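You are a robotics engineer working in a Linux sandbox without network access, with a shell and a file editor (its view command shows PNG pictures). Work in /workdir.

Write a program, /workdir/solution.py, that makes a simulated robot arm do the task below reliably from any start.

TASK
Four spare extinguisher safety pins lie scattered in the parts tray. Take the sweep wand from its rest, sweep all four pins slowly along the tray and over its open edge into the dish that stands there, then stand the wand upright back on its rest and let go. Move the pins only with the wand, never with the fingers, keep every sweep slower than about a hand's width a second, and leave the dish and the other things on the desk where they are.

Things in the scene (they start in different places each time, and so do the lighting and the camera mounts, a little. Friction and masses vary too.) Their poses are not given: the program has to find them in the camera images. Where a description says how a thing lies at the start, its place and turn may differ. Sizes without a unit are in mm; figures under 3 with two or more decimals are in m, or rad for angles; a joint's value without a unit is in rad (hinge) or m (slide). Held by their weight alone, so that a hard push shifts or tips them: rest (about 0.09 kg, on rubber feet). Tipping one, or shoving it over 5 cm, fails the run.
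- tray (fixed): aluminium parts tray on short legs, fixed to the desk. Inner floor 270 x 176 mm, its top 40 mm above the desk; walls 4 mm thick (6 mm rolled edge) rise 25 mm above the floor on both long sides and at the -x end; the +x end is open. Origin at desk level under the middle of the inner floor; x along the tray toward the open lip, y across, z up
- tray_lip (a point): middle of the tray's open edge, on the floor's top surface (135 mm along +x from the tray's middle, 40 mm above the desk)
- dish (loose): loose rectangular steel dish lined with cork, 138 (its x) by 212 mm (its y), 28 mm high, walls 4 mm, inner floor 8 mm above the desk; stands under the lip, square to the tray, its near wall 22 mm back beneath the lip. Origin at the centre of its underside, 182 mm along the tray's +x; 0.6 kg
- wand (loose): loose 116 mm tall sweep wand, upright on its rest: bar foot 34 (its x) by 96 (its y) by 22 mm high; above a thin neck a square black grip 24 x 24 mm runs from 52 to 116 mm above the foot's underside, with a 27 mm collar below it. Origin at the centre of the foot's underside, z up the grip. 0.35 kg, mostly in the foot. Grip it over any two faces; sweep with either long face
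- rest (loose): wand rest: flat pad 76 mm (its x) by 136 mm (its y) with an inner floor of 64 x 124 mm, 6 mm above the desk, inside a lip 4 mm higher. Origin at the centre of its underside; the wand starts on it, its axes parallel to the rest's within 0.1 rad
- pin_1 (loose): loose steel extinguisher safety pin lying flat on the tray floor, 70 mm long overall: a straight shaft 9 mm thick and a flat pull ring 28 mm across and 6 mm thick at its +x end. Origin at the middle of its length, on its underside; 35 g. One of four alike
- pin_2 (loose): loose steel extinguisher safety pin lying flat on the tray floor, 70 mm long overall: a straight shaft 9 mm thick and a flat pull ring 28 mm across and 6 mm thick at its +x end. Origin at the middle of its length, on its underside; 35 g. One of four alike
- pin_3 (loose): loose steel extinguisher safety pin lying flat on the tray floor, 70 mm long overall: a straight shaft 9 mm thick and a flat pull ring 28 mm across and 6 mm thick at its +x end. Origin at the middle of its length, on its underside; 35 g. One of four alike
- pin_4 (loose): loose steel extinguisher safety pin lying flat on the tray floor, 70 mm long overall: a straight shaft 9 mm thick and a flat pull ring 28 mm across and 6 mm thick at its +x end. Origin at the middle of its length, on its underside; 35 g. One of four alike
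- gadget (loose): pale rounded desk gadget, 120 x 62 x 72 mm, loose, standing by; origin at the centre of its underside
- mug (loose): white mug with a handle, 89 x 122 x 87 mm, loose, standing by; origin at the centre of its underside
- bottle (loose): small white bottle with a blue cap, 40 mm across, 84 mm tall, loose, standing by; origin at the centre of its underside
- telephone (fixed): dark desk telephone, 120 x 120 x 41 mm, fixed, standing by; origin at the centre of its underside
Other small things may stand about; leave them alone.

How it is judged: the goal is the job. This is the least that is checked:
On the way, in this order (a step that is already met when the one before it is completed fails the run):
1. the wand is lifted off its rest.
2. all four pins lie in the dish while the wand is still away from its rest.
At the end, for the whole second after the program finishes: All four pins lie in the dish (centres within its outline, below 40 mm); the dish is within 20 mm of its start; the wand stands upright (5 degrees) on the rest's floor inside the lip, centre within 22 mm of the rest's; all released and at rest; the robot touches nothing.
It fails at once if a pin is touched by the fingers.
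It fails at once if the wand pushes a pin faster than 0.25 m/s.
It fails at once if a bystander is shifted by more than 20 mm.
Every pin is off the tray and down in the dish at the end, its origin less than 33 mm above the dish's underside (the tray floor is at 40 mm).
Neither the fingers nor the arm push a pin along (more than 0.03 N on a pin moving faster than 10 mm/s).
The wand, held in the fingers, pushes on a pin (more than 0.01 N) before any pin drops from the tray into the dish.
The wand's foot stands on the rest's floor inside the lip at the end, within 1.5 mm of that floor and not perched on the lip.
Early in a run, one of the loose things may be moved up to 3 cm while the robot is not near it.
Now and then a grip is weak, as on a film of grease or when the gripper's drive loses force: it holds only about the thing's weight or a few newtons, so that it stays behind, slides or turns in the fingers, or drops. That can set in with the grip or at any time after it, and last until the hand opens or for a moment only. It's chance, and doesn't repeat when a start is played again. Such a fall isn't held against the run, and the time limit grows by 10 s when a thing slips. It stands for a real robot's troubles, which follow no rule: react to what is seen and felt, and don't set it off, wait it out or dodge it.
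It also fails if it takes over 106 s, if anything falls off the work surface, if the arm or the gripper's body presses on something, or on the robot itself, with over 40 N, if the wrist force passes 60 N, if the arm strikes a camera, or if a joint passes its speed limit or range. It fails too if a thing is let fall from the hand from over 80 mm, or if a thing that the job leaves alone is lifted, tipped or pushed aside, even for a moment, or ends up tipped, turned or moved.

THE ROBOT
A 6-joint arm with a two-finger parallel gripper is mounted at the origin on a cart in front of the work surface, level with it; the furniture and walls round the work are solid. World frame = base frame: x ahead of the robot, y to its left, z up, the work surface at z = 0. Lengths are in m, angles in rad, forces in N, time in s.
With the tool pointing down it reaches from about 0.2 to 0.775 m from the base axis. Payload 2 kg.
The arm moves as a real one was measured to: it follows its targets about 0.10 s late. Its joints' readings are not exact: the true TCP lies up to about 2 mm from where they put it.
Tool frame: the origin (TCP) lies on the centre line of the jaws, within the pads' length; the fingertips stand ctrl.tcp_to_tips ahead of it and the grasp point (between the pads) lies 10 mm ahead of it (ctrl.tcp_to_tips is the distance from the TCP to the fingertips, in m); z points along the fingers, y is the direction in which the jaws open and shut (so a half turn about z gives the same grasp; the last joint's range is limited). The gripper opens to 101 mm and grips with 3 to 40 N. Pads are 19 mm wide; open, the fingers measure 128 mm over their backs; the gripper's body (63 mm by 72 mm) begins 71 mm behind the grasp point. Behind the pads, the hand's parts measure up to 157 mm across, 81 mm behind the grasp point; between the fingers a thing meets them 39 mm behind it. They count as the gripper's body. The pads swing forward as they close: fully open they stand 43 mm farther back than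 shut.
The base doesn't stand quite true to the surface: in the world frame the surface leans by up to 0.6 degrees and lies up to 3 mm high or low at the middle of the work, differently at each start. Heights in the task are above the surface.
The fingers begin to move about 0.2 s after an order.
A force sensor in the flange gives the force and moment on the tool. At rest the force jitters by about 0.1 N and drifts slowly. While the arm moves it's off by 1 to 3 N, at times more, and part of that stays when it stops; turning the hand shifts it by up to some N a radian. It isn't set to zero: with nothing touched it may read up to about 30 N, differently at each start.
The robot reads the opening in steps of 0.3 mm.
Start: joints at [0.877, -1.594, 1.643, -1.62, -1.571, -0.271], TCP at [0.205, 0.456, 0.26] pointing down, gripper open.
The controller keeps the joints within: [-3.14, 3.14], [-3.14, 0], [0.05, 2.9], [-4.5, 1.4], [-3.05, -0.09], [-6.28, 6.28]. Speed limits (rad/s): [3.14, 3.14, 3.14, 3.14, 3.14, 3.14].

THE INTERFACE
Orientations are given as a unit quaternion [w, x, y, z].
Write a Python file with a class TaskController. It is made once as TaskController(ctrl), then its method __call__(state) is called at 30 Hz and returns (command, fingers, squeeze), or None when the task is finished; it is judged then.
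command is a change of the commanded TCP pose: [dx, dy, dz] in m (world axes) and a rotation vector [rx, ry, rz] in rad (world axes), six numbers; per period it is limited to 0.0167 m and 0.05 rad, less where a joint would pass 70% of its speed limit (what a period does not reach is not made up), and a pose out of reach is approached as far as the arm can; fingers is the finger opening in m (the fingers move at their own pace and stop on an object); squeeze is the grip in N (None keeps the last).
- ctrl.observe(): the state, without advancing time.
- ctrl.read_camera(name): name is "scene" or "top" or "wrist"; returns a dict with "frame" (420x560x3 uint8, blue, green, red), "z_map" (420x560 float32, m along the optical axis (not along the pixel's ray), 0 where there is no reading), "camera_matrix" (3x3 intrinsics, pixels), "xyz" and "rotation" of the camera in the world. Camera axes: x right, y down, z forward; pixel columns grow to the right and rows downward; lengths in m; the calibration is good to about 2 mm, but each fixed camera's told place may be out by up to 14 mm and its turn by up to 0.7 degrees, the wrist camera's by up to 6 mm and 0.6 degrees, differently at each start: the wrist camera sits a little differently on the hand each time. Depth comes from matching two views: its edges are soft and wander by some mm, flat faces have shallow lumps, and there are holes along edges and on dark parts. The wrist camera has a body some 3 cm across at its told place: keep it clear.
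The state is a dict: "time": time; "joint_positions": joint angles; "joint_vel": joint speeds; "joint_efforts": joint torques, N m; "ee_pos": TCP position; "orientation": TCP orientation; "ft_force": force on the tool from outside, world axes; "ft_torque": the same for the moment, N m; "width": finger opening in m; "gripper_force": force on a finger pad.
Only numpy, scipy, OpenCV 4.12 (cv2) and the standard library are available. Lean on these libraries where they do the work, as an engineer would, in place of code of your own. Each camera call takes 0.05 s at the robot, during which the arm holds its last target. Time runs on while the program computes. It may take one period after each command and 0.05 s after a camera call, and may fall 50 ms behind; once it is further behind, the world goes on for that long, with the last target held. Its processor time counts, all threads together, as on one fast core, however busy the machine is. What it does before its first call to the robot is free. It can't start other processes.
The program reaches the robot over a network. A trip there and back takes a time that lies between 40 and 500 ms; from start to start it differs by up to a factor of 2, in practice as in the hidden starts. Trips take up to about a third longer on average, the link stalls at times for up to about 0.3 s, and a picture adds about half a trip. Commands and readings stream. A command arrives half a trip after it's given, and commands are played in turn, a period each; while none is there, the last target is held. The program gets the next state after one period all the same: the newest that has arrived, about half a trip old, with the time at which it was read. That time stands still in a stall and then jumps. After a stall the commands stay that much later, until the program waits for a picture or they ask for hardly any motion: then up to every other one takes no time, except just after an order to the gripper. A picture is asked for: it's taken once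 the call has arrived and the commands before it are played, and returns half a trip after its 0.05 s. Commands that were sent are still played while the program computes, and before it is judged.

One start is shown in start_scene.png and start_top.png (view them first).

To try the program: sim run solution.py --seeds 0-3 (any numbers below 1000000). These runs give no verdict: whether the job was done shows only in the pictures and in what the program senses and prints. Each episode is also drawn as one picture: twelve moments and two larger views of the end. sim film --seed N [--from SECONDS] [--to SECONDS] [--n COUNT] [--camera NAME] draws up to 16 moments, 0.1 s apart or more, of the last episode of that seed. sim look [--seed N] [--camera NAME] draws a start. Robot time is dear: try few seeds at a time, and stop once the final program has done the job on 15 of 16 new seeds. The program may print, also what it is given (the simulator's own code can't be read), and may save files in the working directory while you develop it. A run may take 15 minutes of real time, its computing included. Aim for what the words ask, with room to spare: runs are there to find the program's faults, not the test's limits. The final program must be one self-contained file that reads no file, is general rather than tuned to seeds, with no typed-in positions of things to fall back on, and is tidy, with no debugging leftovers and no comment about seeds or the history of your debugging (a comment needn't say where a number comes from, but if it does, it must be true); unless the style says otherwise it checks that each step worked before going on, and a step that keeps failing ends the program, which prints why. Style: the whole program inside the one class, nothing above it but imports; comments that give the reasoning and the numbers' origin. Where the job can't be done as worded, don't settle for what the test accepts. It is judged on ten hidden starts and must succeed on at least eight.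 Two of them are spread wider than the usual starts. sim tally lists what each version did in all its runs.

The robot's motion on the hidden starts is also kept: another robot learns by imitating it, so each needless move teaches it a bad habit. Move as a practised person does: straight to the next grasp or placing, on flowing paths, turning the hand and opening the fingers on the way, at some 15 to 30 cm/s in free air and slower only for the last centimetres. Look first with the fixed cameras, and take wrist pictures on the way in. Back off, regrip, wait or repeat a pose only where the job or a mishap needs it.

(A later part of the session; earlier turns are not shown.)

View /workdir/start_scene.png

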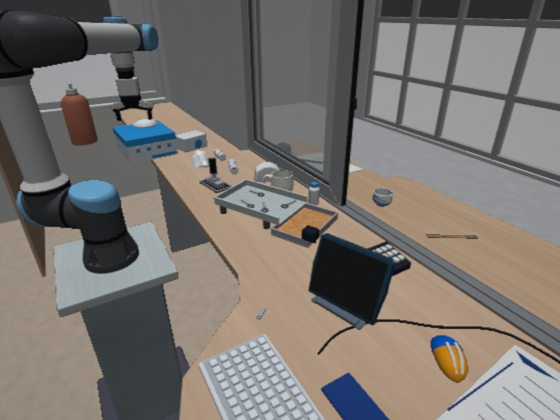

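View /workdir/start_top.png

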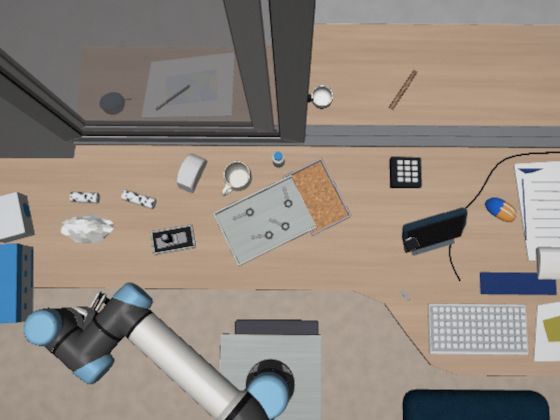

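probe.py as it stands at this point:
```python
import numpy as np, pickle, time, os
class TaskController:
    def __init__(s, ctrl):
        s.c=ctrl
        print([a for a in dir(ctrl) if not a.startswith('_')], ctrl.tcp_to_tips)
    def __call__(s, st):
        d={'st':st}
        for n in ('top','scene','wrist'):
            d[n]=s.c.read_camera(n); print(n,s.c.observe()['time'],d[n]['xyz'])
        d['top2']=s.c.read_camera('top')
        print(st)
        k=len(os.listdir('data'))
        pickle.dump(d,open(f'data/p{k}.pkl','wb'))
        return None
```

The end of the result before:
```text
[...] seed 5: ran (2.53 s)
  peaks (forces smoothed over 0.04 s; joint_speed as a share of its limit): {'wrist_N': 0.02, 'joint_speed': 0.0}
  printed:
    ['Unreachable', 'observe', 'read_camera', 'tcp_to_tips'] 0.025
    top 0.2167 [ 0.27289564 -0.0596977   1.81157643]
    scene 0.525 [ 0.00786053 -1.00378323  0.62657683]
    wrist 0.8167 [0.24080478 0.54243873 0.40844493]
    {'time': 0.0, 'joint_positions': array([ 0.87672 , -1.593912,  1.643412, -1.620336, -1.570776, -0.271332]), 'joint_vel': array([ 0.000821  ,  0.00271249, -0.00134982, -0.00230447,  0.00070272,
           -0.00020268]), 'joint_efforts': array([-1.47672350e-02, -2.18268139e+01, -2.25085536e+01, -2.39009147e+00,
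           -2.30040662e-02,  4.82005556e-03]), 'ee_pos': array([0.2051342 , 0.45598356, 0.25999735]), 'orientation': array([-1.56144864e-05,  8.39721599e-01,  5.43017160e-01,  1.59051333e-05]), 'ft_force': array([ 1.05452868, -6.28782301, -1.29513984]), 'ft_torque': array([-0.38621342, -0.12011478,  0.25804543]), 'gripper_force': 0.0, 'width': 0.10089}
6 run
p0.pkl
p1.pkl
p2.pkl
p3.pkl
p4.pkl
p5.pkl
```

```bash
cd /workdir; cat > viz.py <<'E'
import numpy as np, cv2, pickle
from scipy.spatial.transform import Rotation as R
np.set_printoptions(precision=4,suppress=True,linewidth=150)
def rot(c):
    r=np.asarray(c['rotation'])
    return r if r.shape==(3,3) else R.from_quat(r,scalar_first=True).as_matrix()
def cloud(c):
    K=c['camera_matrix'];z=c['z_map'];v,u=np.indices(z.shape)
    P=np.stack([(u-K[0,2])/K[0,0]*z,(v-K[1,2])/K[1,1]*z,z],-1)@rot(c).T+c['xyz']
    P[z==0]=np.nan
    return P
def hmap(c,lo=-.02,hi=.13):
    P=cloud(c);h=np.nan_to_num((P[...,2]-lo)/(hi-lo)*255).clip(0,255).astype(np.uint8)
    o=cv2.applyColorMap(h,cv2.COLORMAP_TURBO);o[c['z_map']==0]=0
    return o
E
python3 -c "
from viz import *
rows=[]
for k in (0,2,3):
    d=pickle.load(open(f'data/p{k}.pkl','rb'))
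    if k==0:
      for n in ('top','scene','wrist'): print(d[n].keys(),d[n]['camera_matrix'],d[n]['rotation'])
      Rt=R.from_quat(d['st']['orientation'],scalar_first=True).as_matrix()
      print(Rt,Rt.T@rot(d['wrist']),Rt.T@(d['wrist']['xyz']-d['st']['ee_pos']))
    c=d['top']
    rows.append(np.hstack([cv2.resize(a[130:280,130:400],None,fx=3,fy=3,interpolation=cv2.INTER_NEAREST) for a in (c['frame'],hmap(c))]))
cv2.imwrite('m.png',np.vstack(rows))
rows=[]
for k in (0,2,3):
    d=pickle.load(open(f'data/p{k}.pkl','rb'));c=d['scene']
    rows.append(np.hstack([cv2.resize(a[130:280,130:400],None,fx=3,fy=3,interpolation=cv2.INTER_NEAREST) for a in (c['frame'],hmap(c))]))
cv2.imwrite('m2.png',np.vstack(rows))
"
```

View /workdir/m.png

View /workdir/m2.png

```text
dict_keys(['frame', 'z_map', 'camera_matrix', 'xyz', 'rotation']) [[559.5151   0.     288.116 ]
 [  0.     559.5151 208.8659]
 [  0.       0.       1.    ]] [ 0.0404 -0.6992  0.7127 -0.0391]
dict_keys(['frame', 'z_map', 'camera_matrix', 'xyz', 'rotation']) [[366.3309   0.     281.9244]
 [  0.     366.3309 206.6711]
 [  0.       0.       1.    ]] [-0.501   0.8283 -0.2174  0.1254]
dict_keys(['frame', 'z_map', 'camera_matrix', 'xyz', 'rotation']) [[438.6436   0.     278.6664]
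 [  0.     438.6436 207.0754]
 [  0.       0.       1.    ]] [ 0.2057  0.9559 -0.205  -0.0438]
[[ 0.4103  0.9119  0.    ]
 [ 0.9119 -0.4103  0.    ]
 [ 0.     -0.     -1.    ]] [[ 0.0005 -0.9115 -0.4113]
 [ 1.      0.0002  0.0008]
 [-0.0006 -0.4113  0.9115]] [ 0.0935 -0.003  -0.1485]
```

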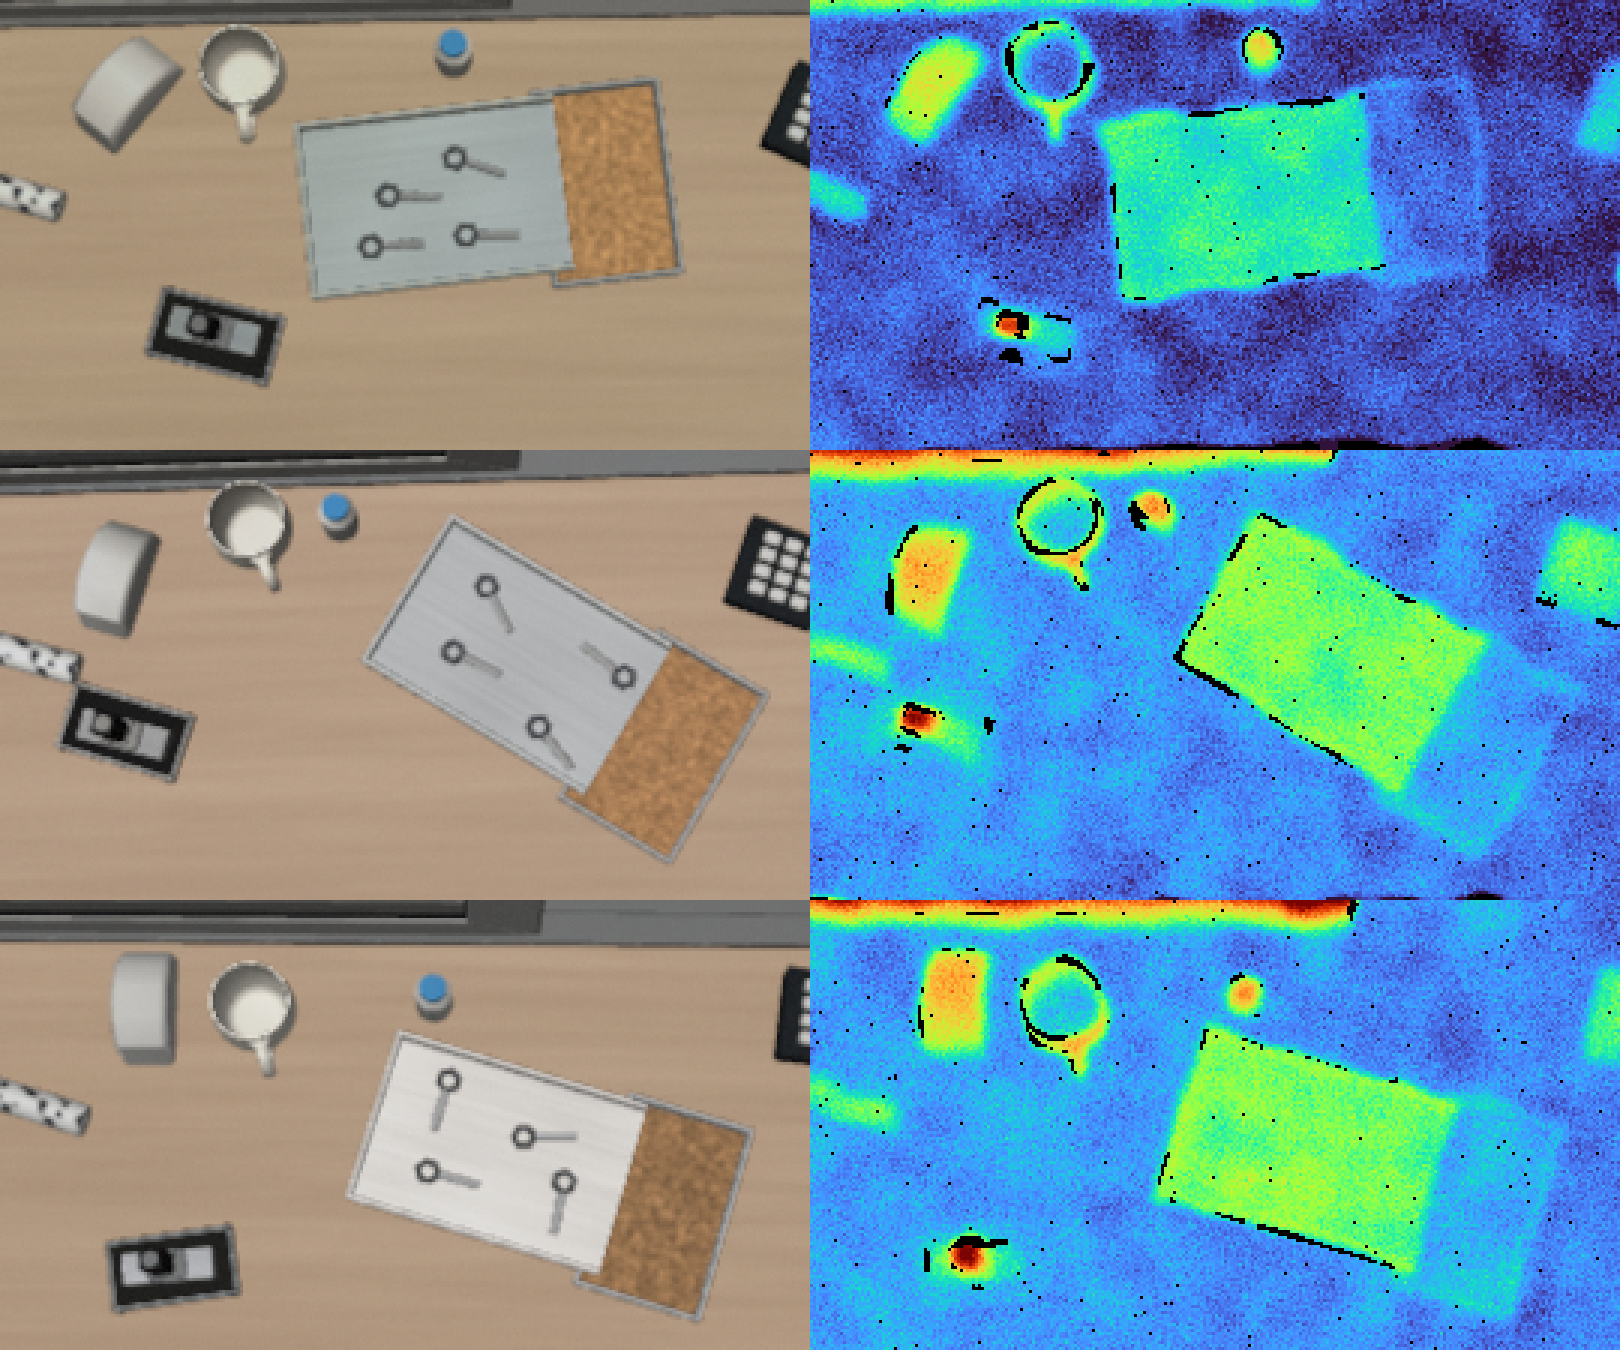

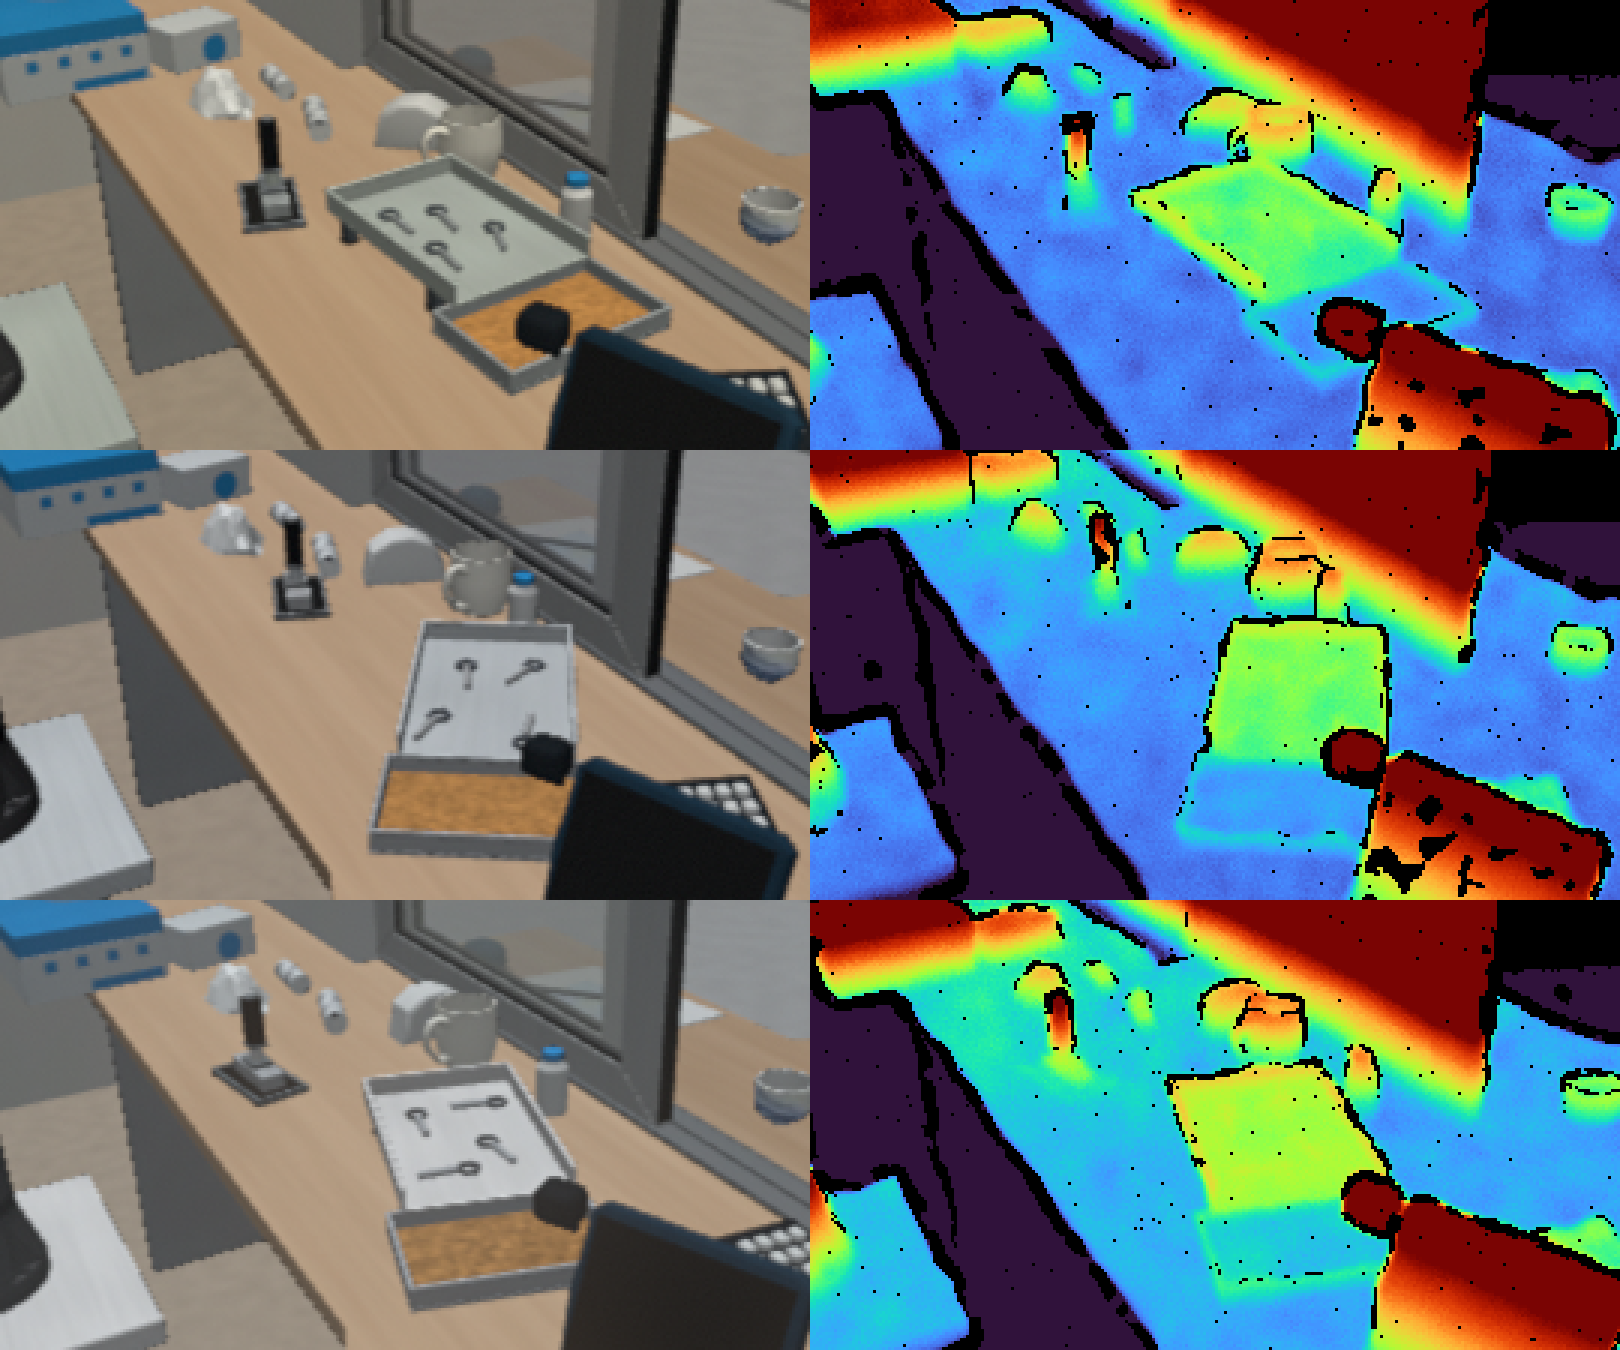

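```bash
cd /workdir; for s in $(seq 10 39); do sim look --seed $s --camera top; done >/dev/null; python3 -c "
import cv2,numpy as np
I=[cv2.resize(cv2.imread(f'pics/look_{i}.png')[125:285,130:410],None,fx=1.4,fy=1.4,interpolation=cv2.INTER_CUBIC) for i in range(9,39)]
cv2.imwrite('m.png',np.vstack([np.hstack(I[i:i+5]) for i in range(0,30,5)]))
from viz import *
d=pickle.load(open('data/p0.pkl','rb'));P=cloud(d['scene']);print(P[238,311]);P=cloud(d['top']);print(P[235,410],P[140,280],P[100,280],P[60,290],P[130,200],P[100,200],P[290,300],P[280,300])
cv2.imwrite('m2.png',np.hstack([cv2.resize(hmap(d['top'],-.05,.6),None,fx=1.5,fy=1.5),cv2.resize(hmap(d['wrist'],-.1,.4),None,fx=1.5,fy=1.5)]))
"
```

View /workdir/m.png

View /workdir/m2.png

```text
[ 0.418  -0.4274  0.1853]
[ 0.4076 -0.3886  0.173 ] [ 0.7268 -0.0165  0.0397] [ 0.7636 -0.0223  0.3394] [ 0.7679 -0.0488  0.61  ] [0.7669 0.2401 0.0301] [0.7759 0.1948 0.3142] [ 0.2276 -0.0837 -0.7303] [nan nan nan]
```

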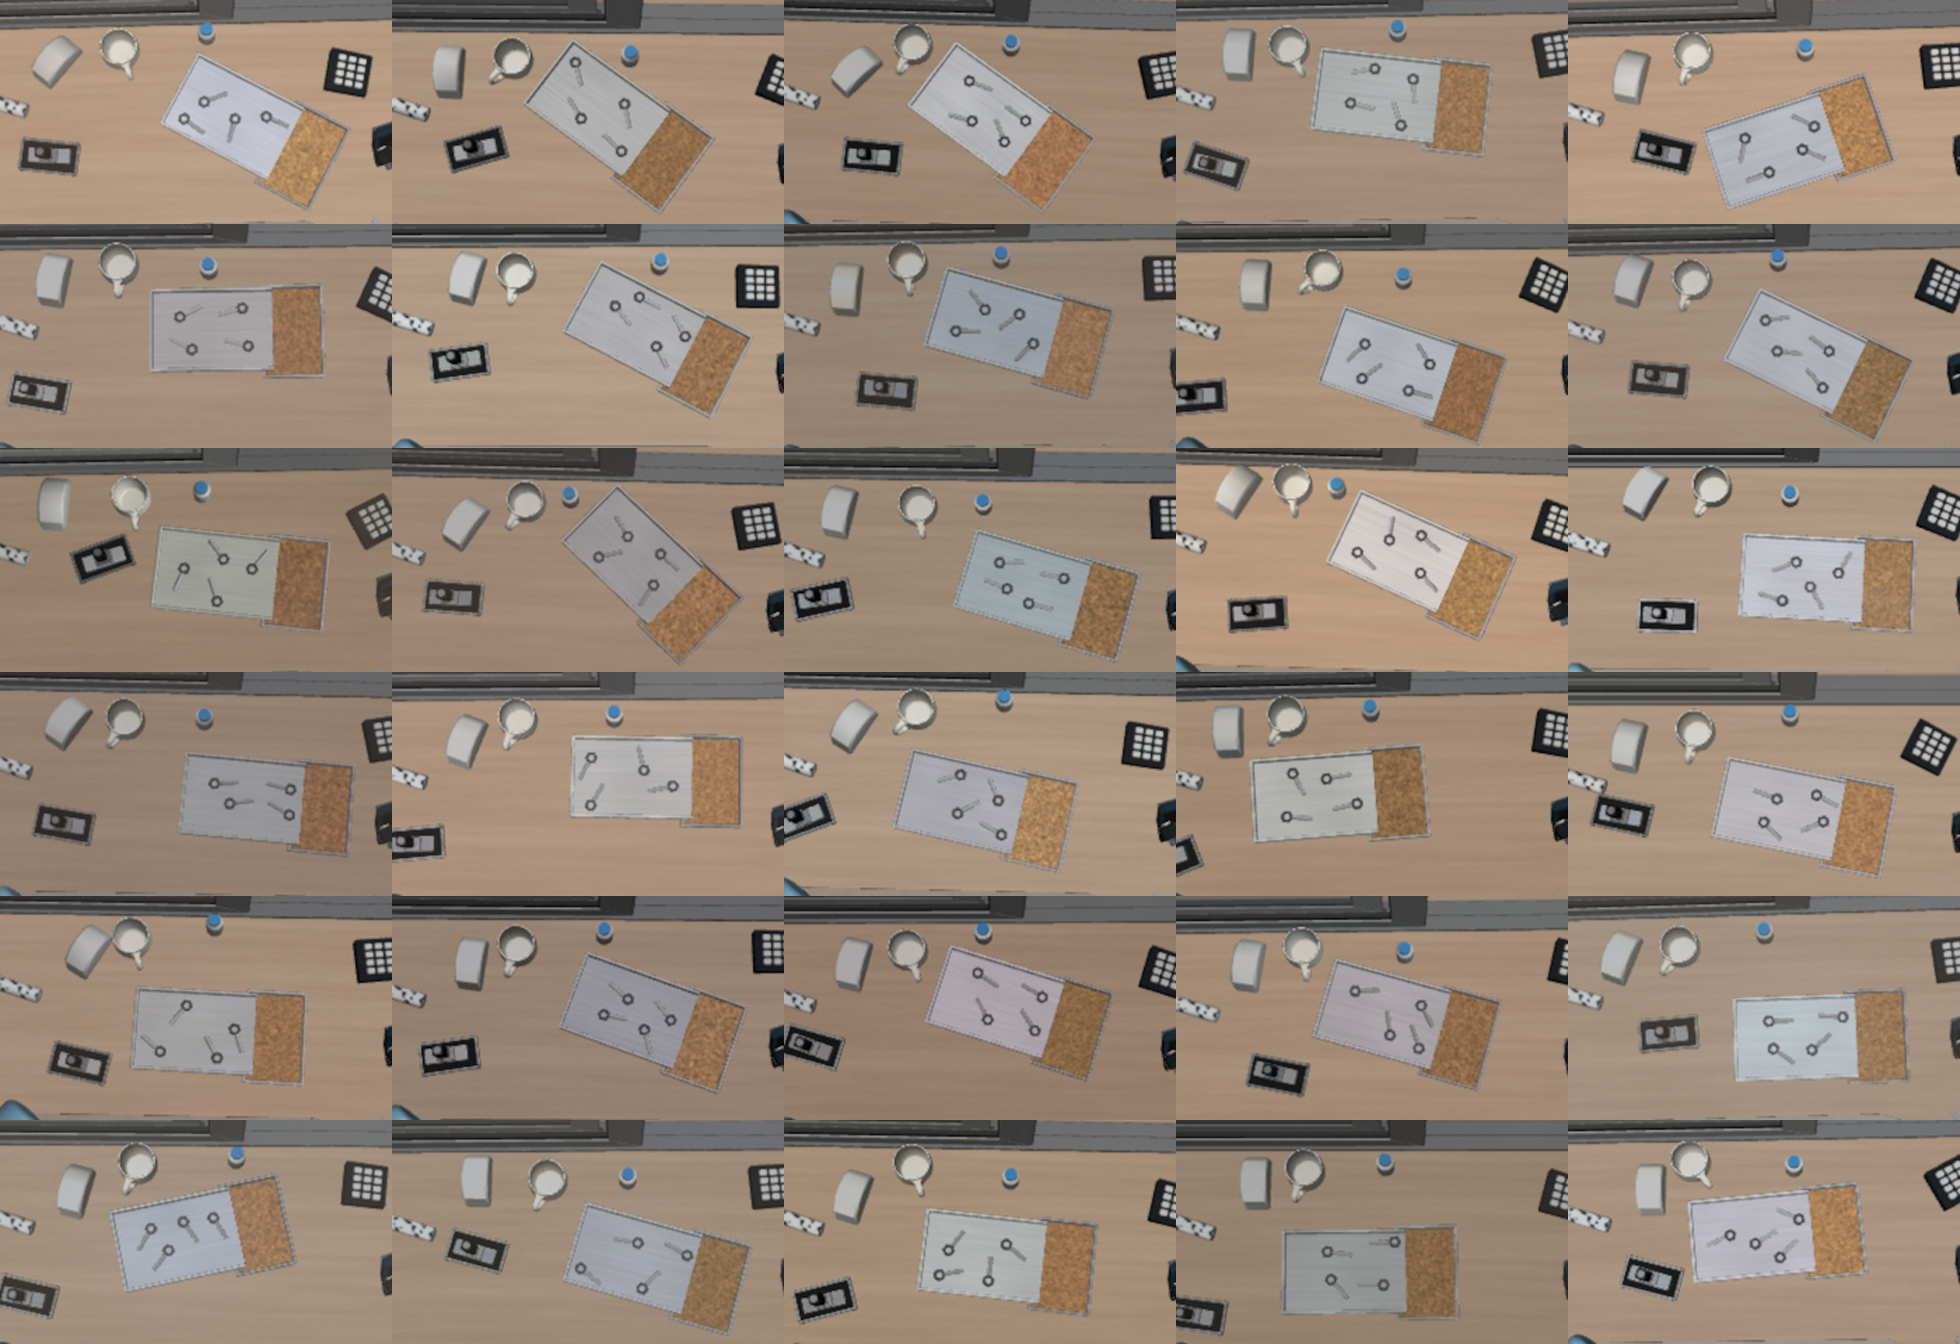

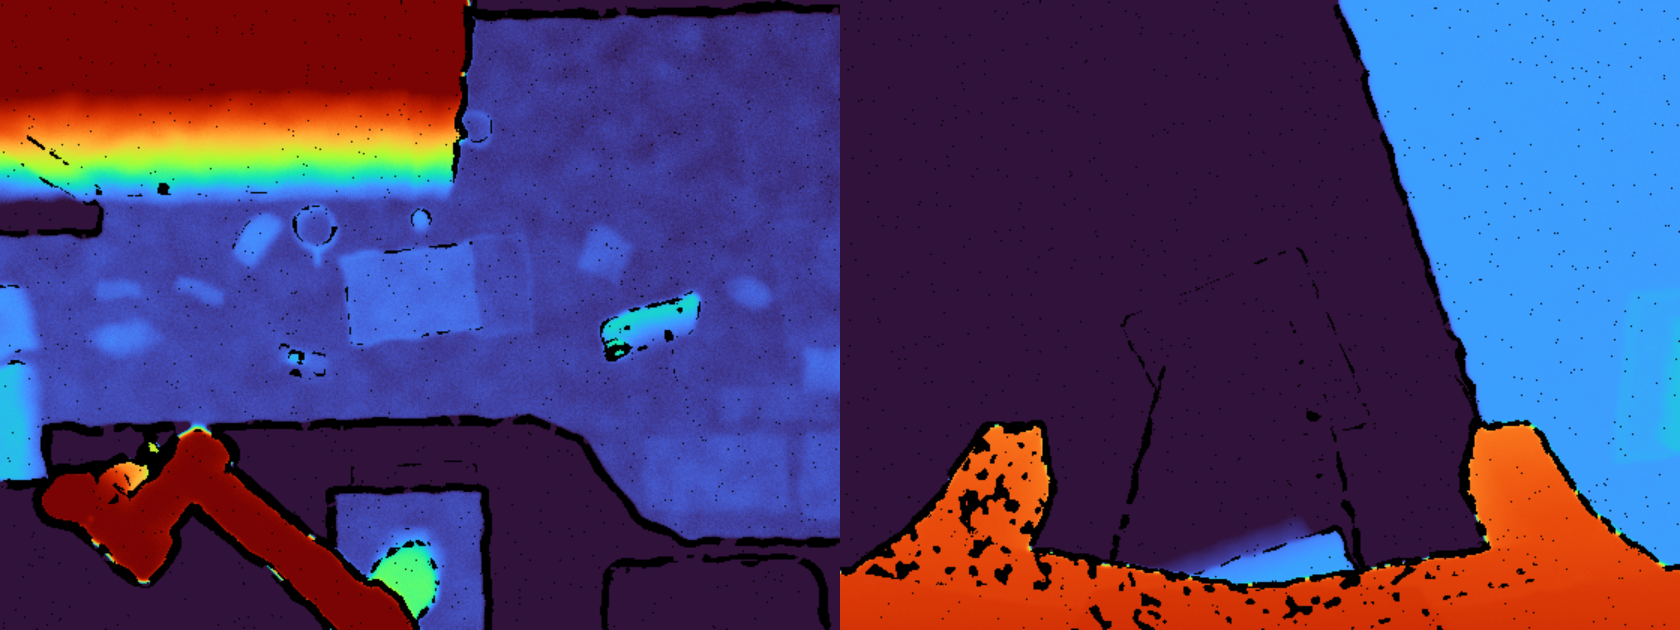

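```bash
cd /workdir; python3 -c "
import cv2,numpy as np
I=[]
for s in (11,14,20,26,30,35,36,37,38,39,19,13):
    a=cv2.resize(cv2.imread(f'pics/look_{s-1}.png')[140:280,200:380],None,fx=2.7,fy=2.7,interpolation=cv2.INTER_CUBIC);cv2.putText(a,str(s),(5,25),0,1,(0,0,255),2);I.append(a)
cv2.imwrite('m.png',np.vstack([np.hstack(I[i:i+4]) for i in range(0,12,4)]))
"
```

View /workdir/m.png

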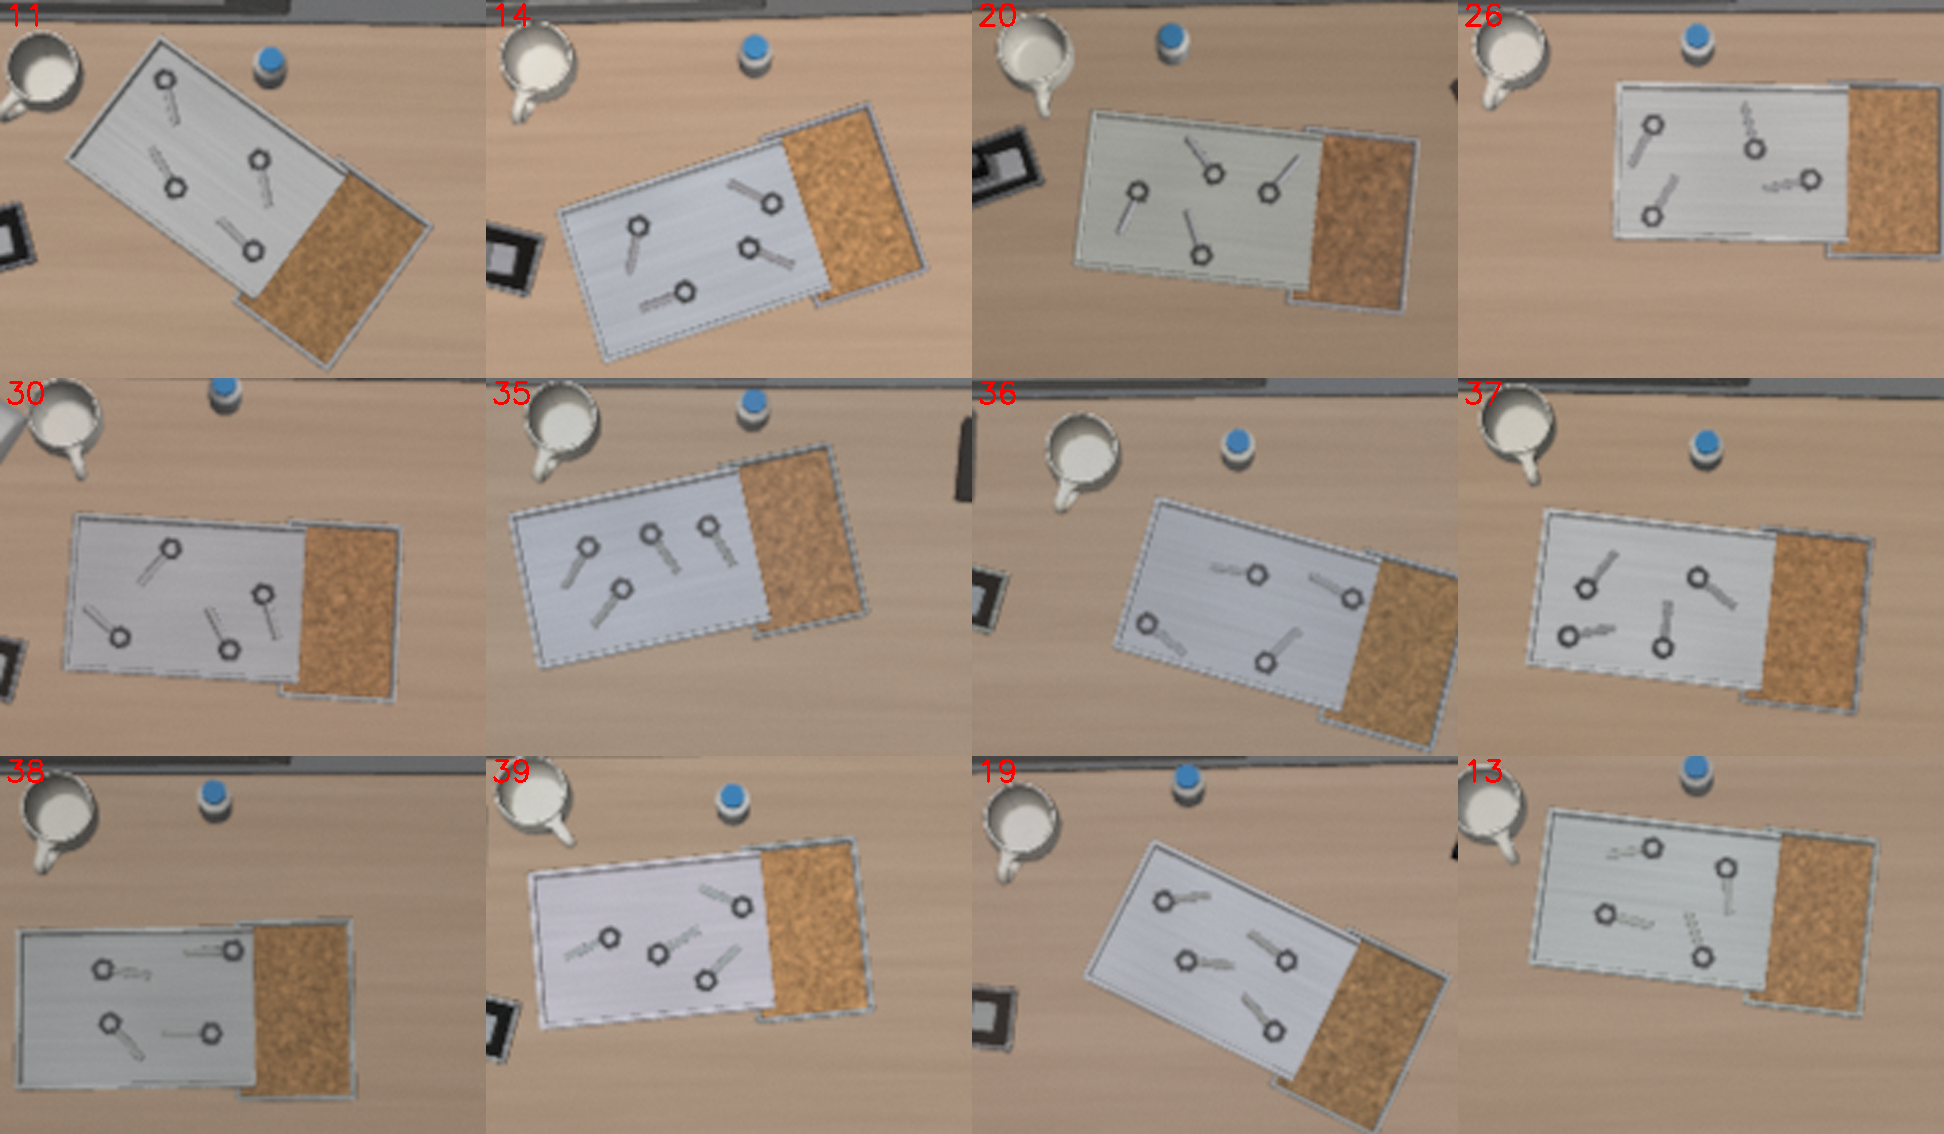

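```bash
cd /workdir; cat > base.py <<'E'
import numpy as np, cv2, pickle, os, time
from scipy.spatial.transform import Rotation as Rot
class Base:
    DT=1/30
    def __init__(s,ctrl):
        s.ctrl=ctrl; s.st=ctrl.observe(); s.pos=np.array(s.st['ee_pos']); s.rot=Rot.from_quat(s.st['orientation'],scalar_first=True)
        s.fingers=0.101; s.squeeze=40; s.log=[]; s.pics=[]; s.job=s.run()
    def __call__(s,st):
        s.st=st; s.log.append(dict(st,cp=s.pos.copy(),cr=s.rot.as_quat(),tt=s.ctrl.tcp_to_tips))
        try: return next(s.job)
        except StopIteration:
            k=len(os.listdir('data')); pickle.dump(dict(log=s.log,pics=s.pics),open(f'data/q{k}.pkl','wb')); print('saved',k)
    def pic(s,n):
        c=s.ctrl.read_camera(n); c['name']=n; c['cp']=s.pos.copy(); c['cr']=s.rot.as_quat(); s.st=s.ctrl.observe(); c['st']=s.st; s.pics.append(c); return c
    def step(s,p,r):
        d=np.r_[p-s.pos,(r*s.rot.inv()).as_rotvec()]; s.pos=np.array(p); s.rot=r
        return d,s.fingers,s.squeeze
    def hand(s,yaw): return Rot.from_euler('z',yaw)*Rot.from_euler('x',np.pi)
    def move(s,p,r=None,v=0.2):
        p0,r0=s.pos,s.rot; r=r0 if r is None else r; w=(r*r0.inv()).as_rotvec(); p=np.array(p)
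        n=int(30*max(1.5*np.linalg.norm(p-p0)/v,1.5*np.linalg.norm(w)/1.2,0.3))
        for i in range(1,n+1):
            u=i/n;u=u*u*(3-2*u); yield s.step(p0+u*(p-p0),Rot.from_rotvec(u*w)*r0)
    def wait(s,t):
        for i in range(int(t*30)): yield s.step(s.pos,s.rot)
def survey(c):
    K=c['camera_matrix'];Rc=Rot.from_quat(c['rotation'],scalar_first=True).as_matrix();o=np.array(c['xyz'])
    z=c['z_map'];v,u=np.indices(z.shape)
    P=np.stack([(u-K[0,2])/K[0,0]*z,(v-K[1,2])/K[1,1]*z,z],-1)@Rc.T+o
    m=(z>0)&(P[...,0]>.25)&(P[...,0]<.72)&(abs(P[...,1])<.55)&(abs(P[...,2])<.06)
    Q=P[m][::7];A=np.c_[Q[:,:2],np.ones(len(Q))];pl=np.array([0,0,np.percentile(Q[:,2],35)])
    for tol in(.02,.012,.008,.008):
        k=abs(A@pl-Q[:,2])<tol;pl=np.linalg.lstsq(A[k],Q[k,2],rcond=None)[0]
    H=np.where(z>0,P[...,2]-P[...,0]*pl[0]-P[...,1]*pl[1]-pl[2],0).astype(np.float32)
    res=.004;x,y=np.meshgrid(np.arange(.15,.82,res),np.arange(-.65,.65,res))
    def ortho(img,h):
        q=(np.stack([x,y,pl[0]*x+pl[1]*y+pl[2]+h],-1)-o)@Rc@K.T
        return cv2.remap(img,(q[...,0]/q[...,2]).astype(np.float32),(q[...,1]/q[...,2]).astype(np.float32),cv2.INTER_LINEAR)
    hsv=cv2.cvtColor(c['frame'],cv2.COLOR_BGR2HSV).astype(np.float32)
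    desk=np.median(hsv[m],axis=0)
    def best(layers,half,angles):
        n=int(half/res);a,b=np.meshgrid(np.arange(-n,n+1)*res,np.arange(-n,n+1)*res);out=(-9,)
        for t in angles:
            lx,ly=a*np.cos(t)+b*np.sin(t),-a*np.sin(t)+b*np.cos(t)
            sc=sum(cv2.filter2D(im,-1,f(lx,ly).astype(np.float32),borderType=cv2.BORDER_CONSTANT) for im,f in layers)
            i=np.unravel_index(sc.argmax(),sc.shape);out=max(out,(sc[i],x[i],y[i],t))
        return out
    box=lambda lx,ly,hx,hy,cx=0:(abs(lx-cx)<hx)&(abs(ly)<hy)
    norm=lambda k:k/k.sum()
    dark=ortho(((hsv[...,2]<.55*desk[2])&(H<.04)).astype(np.float32),.008)
    tall=ortho(((H>.06)&(H<.15)).astype(np.float32),.1)
    rest=best([(dark,lambda a,b:norm(box(a,b,.034,.064)&~box(a,b,.018,.05))-norm(box(a,b,.05,.08)&~box(a,b,.039,.069))),(tall,lambda a,b:.5*norm(box(a,b,.014,.014)))],.1,np.radians(np.arange(-90,90,7.5)))
    raised=ortho(((H>.025)&(H<.08)&(hsv[...,1]<60)&(hsv[...,2]>.5*desk[2])).astype(np.uint8),.05)
    k=cv2.getStructuringElement
    raised=cv2.morphologyEx(raised,cv2.MORPH_CLOSE,k(2,(7,7)));raised=cv2.morphologyEx(raised,cv2.MORPH_OPEN,k(2,(17,17)))
    cs=cv2.findContours(raised,cv2.RETR_EXTERNAL,cv2.CHAIN_APPROX_NONE)[0]
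    rs=[cv2.minAreaRect(q) for q in cs]
    (cx,cy),(w,h),t=min(rs,key=lambda r:abs(max(r[1])*res-.272)+abs(min(r[1])*res-.182))
    t=np.radians(t if w>h else t+90);sat=ortho(hsv[...,1],.01)
    side=[cv2.getRectSubPix(sat,(11,11),(cx+g*np.cos(t)*.19/res,cy+g*np.sin(t)*.19/res)).mean() for g in(1,-1)]
    if side[1]>side[0]:t+=np.pi
    return rest,(x[0,0]+cx*res,y[0,0]+cy*res,(t+np.pi)%(2*np.pi)-np.pi,w*res,h*res,side),pl
E
python3 -c "
from base import *
for k in range(6):
    d=pickle.load(open(f'data/p{k}.pkl','rb'))
    for n in('top','top2'):
        t=time.time();r=survey(d[n]);print(np.round(r[0],3),np.round(r[1][:5],3),np.round(r[1][5]),r[2].round(4),time.time()-t)
"
cat > probe_tail.py <<'E'
class TaskController(Base):
    def run(s):
        rest,tray,pl=survey(s.pic('top')); print(rest,tray)
        s.pic('wrist')
        s.fingers=.065
        yield from s.move([rest[1],rest[2],.18],s.hand(rest[3]+np.pi/2))
        yield from s.wait(.1); s.pic('wrist'); yield from s.wait(.5); s.pic('wrist')
        t=tray[2];ex=np.array([np.cos(t),np.sin(t),0]);c=np.array([tray[0],tray[1],.2])
        s.fingers=.024
        yield from s.move(s.pos+[0,0,.02]);
        for x in(-.185,.04):
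            yield from s.move(c+x*ex,s.hand(t-np.pi/2)); s.pic('wrist')
        s.pic('top')
E
cat base.py probe_tail.py > probe.py; sim run probe.py --seeds 26; sim run probe.py --seeds 36-38
```

```text
[ 1.088  0.414  0.242 -0.262] [ 0.55   0.006 -1.476  0.191  0.275] [ 74. 128.] [-0.0026  0.0072 -0.0052] 0.7731337547302246
[ 1.037  0.414  0.242 -0.262] [ 0.55   0.006 -1.483  0.19   0.275] [ 74. 128.] [-0.0024  0.0068 -0.0054] 0.7085995674133301
[ 1.002  0.49   0.246 -0.393] [ 0.524  0.03  -1.36   0.19   0.276] [ 10. 121.] [ 0.0134 -0.0059 -0.0121] 0.7077901363372803
[ 1.081  0.49   0.246 -0.393] [ 0.524  0.03  -1.334  0.191  0.277] [ 10. 121.] [ 0.0123 -0.0054 -0.0112] 0.6807794570922852
[ 1.12   0.506  0.338 -0.262] [ 0.574 -0.089 -2.144  0.28   0.188] [ 69. 124.] [0.0089 0.0103 0.0035] 0.6661994457244873
[ 1.053  0.506  0.338 -0.262] [ 0.574 -0.088 -2.142  0.281  0.189] [ 69. 124.] [0.0078 0.0095 0.0039] 0.6282038688659668
[1.219 0.414 0.286 0.131] [ 0.536 -0.057 -1.849  0.276  0.187] [ 70. 120.] [0.0006 0.0081 0.0082] 0.6379363536834717
[1.267 0.414 0.286 0.131] [ 0.535 -0.059 -1.86   0.274  0.185] [ 70. 120.] [-0.0018  0.007   0.0098] 0.6013767719268799
[1.1   0.502 0.254 0.262] [ 0.519  0.017 -1.36   0.196  0.276] [ 35. 116.] [ 0.005   0.0062 -0.0057] 0.6140806674957275
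[1.109 0.502 0.254 0.262] [ 0.516  0.019 -1.337  0.196  0.278] [ 44. 116.] [ 0.0073  0.0068 -0.0074] 0.6749148368835449
[ 1.109  0.526  0.29  -0.131] [ 0.483 -0.021 -1.74   0.28   0.188] [ 66. 121.] [-0.0099 -0.0011 -0.0011] 0.6859307289123535
[ 1.179  0.522  0.29  -0.131] [ 0.485 -0.022 -1.713  0.278  0.188] [ 66. 121.] [-0.0109 -0.0013 -0.0009] 0.6840362548828125
seed 26: ran (11.08 s, 0.75 s of it while the program computed)
  peaks (forces smoothed over 0.04 s; joint_speed as a share of its limit): {'wrist_N': 0.69, 'joint_speed': 0.4}
  printed:
    (np.float32(1.0186718), np.float64(0.40600000000000025), np.float64(0.4180000000000009), np.float64(0.0)) (np.float64(0.554), np.float64(-0.08399999999999996), np.float64(-1.5707963267948966), 0.276, 0.192, [np.float32(70.05166), np.float32(116.84821)])
    saved 6
seed 26 drawn, picture: /workdir/pics/film_7_26.png
1 run
seed 36: ran (11.32 s, 0.3 s of it while the program computed)
  peaks (forces smoothed over 0.04 s; joint_speed as a share of its limit): {'wrist_N': 0.7, 'joint_speed': 0.46}
  printed:
    (np.float32(1.0601622), np.float64(0.5180000000000003), np.float64(0.2780000000000008), np.float64(-0.2617993877991494)) (np.float64(0.49552316284179687), np.float64(-0.08272595214843748), np.float64(-1.8736812328370798), 0.2729812622070313, 0.19710011291503907, [np.float32(60.678604), np.float32(109.78695)])
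    saved 9
seed 37: ran (10.27 s, 0.45 s of it while the program computed)
  peaks (forces smoothed over 0.04 s; joint_speed as a share of its limit): {'wrist_N': 0.71, 'joint_speed': 0.47}
  printed:
    (np.float32(1.161757), np.float64(0.40200000000000025), np.float64(0.3740000000000009), np.float64(0.2617993877991494)) (np.float64(0.510314453125), np.float64(0.015001647949218766), np.float64(-1.6563016409657436), 0.2760164794921875, 0.18993212890625, [np.float32(72.30284), np.float32(124.158104)])
    saved 8
seed 38: ran (10.22 s, 0.44 s of it while the program computed)
  peaks (forces smoothed over 0.04 s; joint_speed as a share of its limit): {'wrist_N': 1.37, 'joint_speed': 0.46}
  printed:
    (np.float32(1.188738), np.float64(0.38600000000000023), np.float64(0.43000000000000094), np.float64(-0.1308996938995747)) (np.float64(0.48), np.float64(0.09199999999999997), np.float64(-1.5707963267948966), 0.276, 0.188, [np.float32(65.547325), np.float32(117.359665)])
    saved 7
seed 36 drawn, picture: /workdir/pics/film_10_36.png
seed 37 drawn, picture: /workdir/pics/film_10_37.png
seed 38 drawn, picture: /workdir/pics/film_10_38.png
3 run
```

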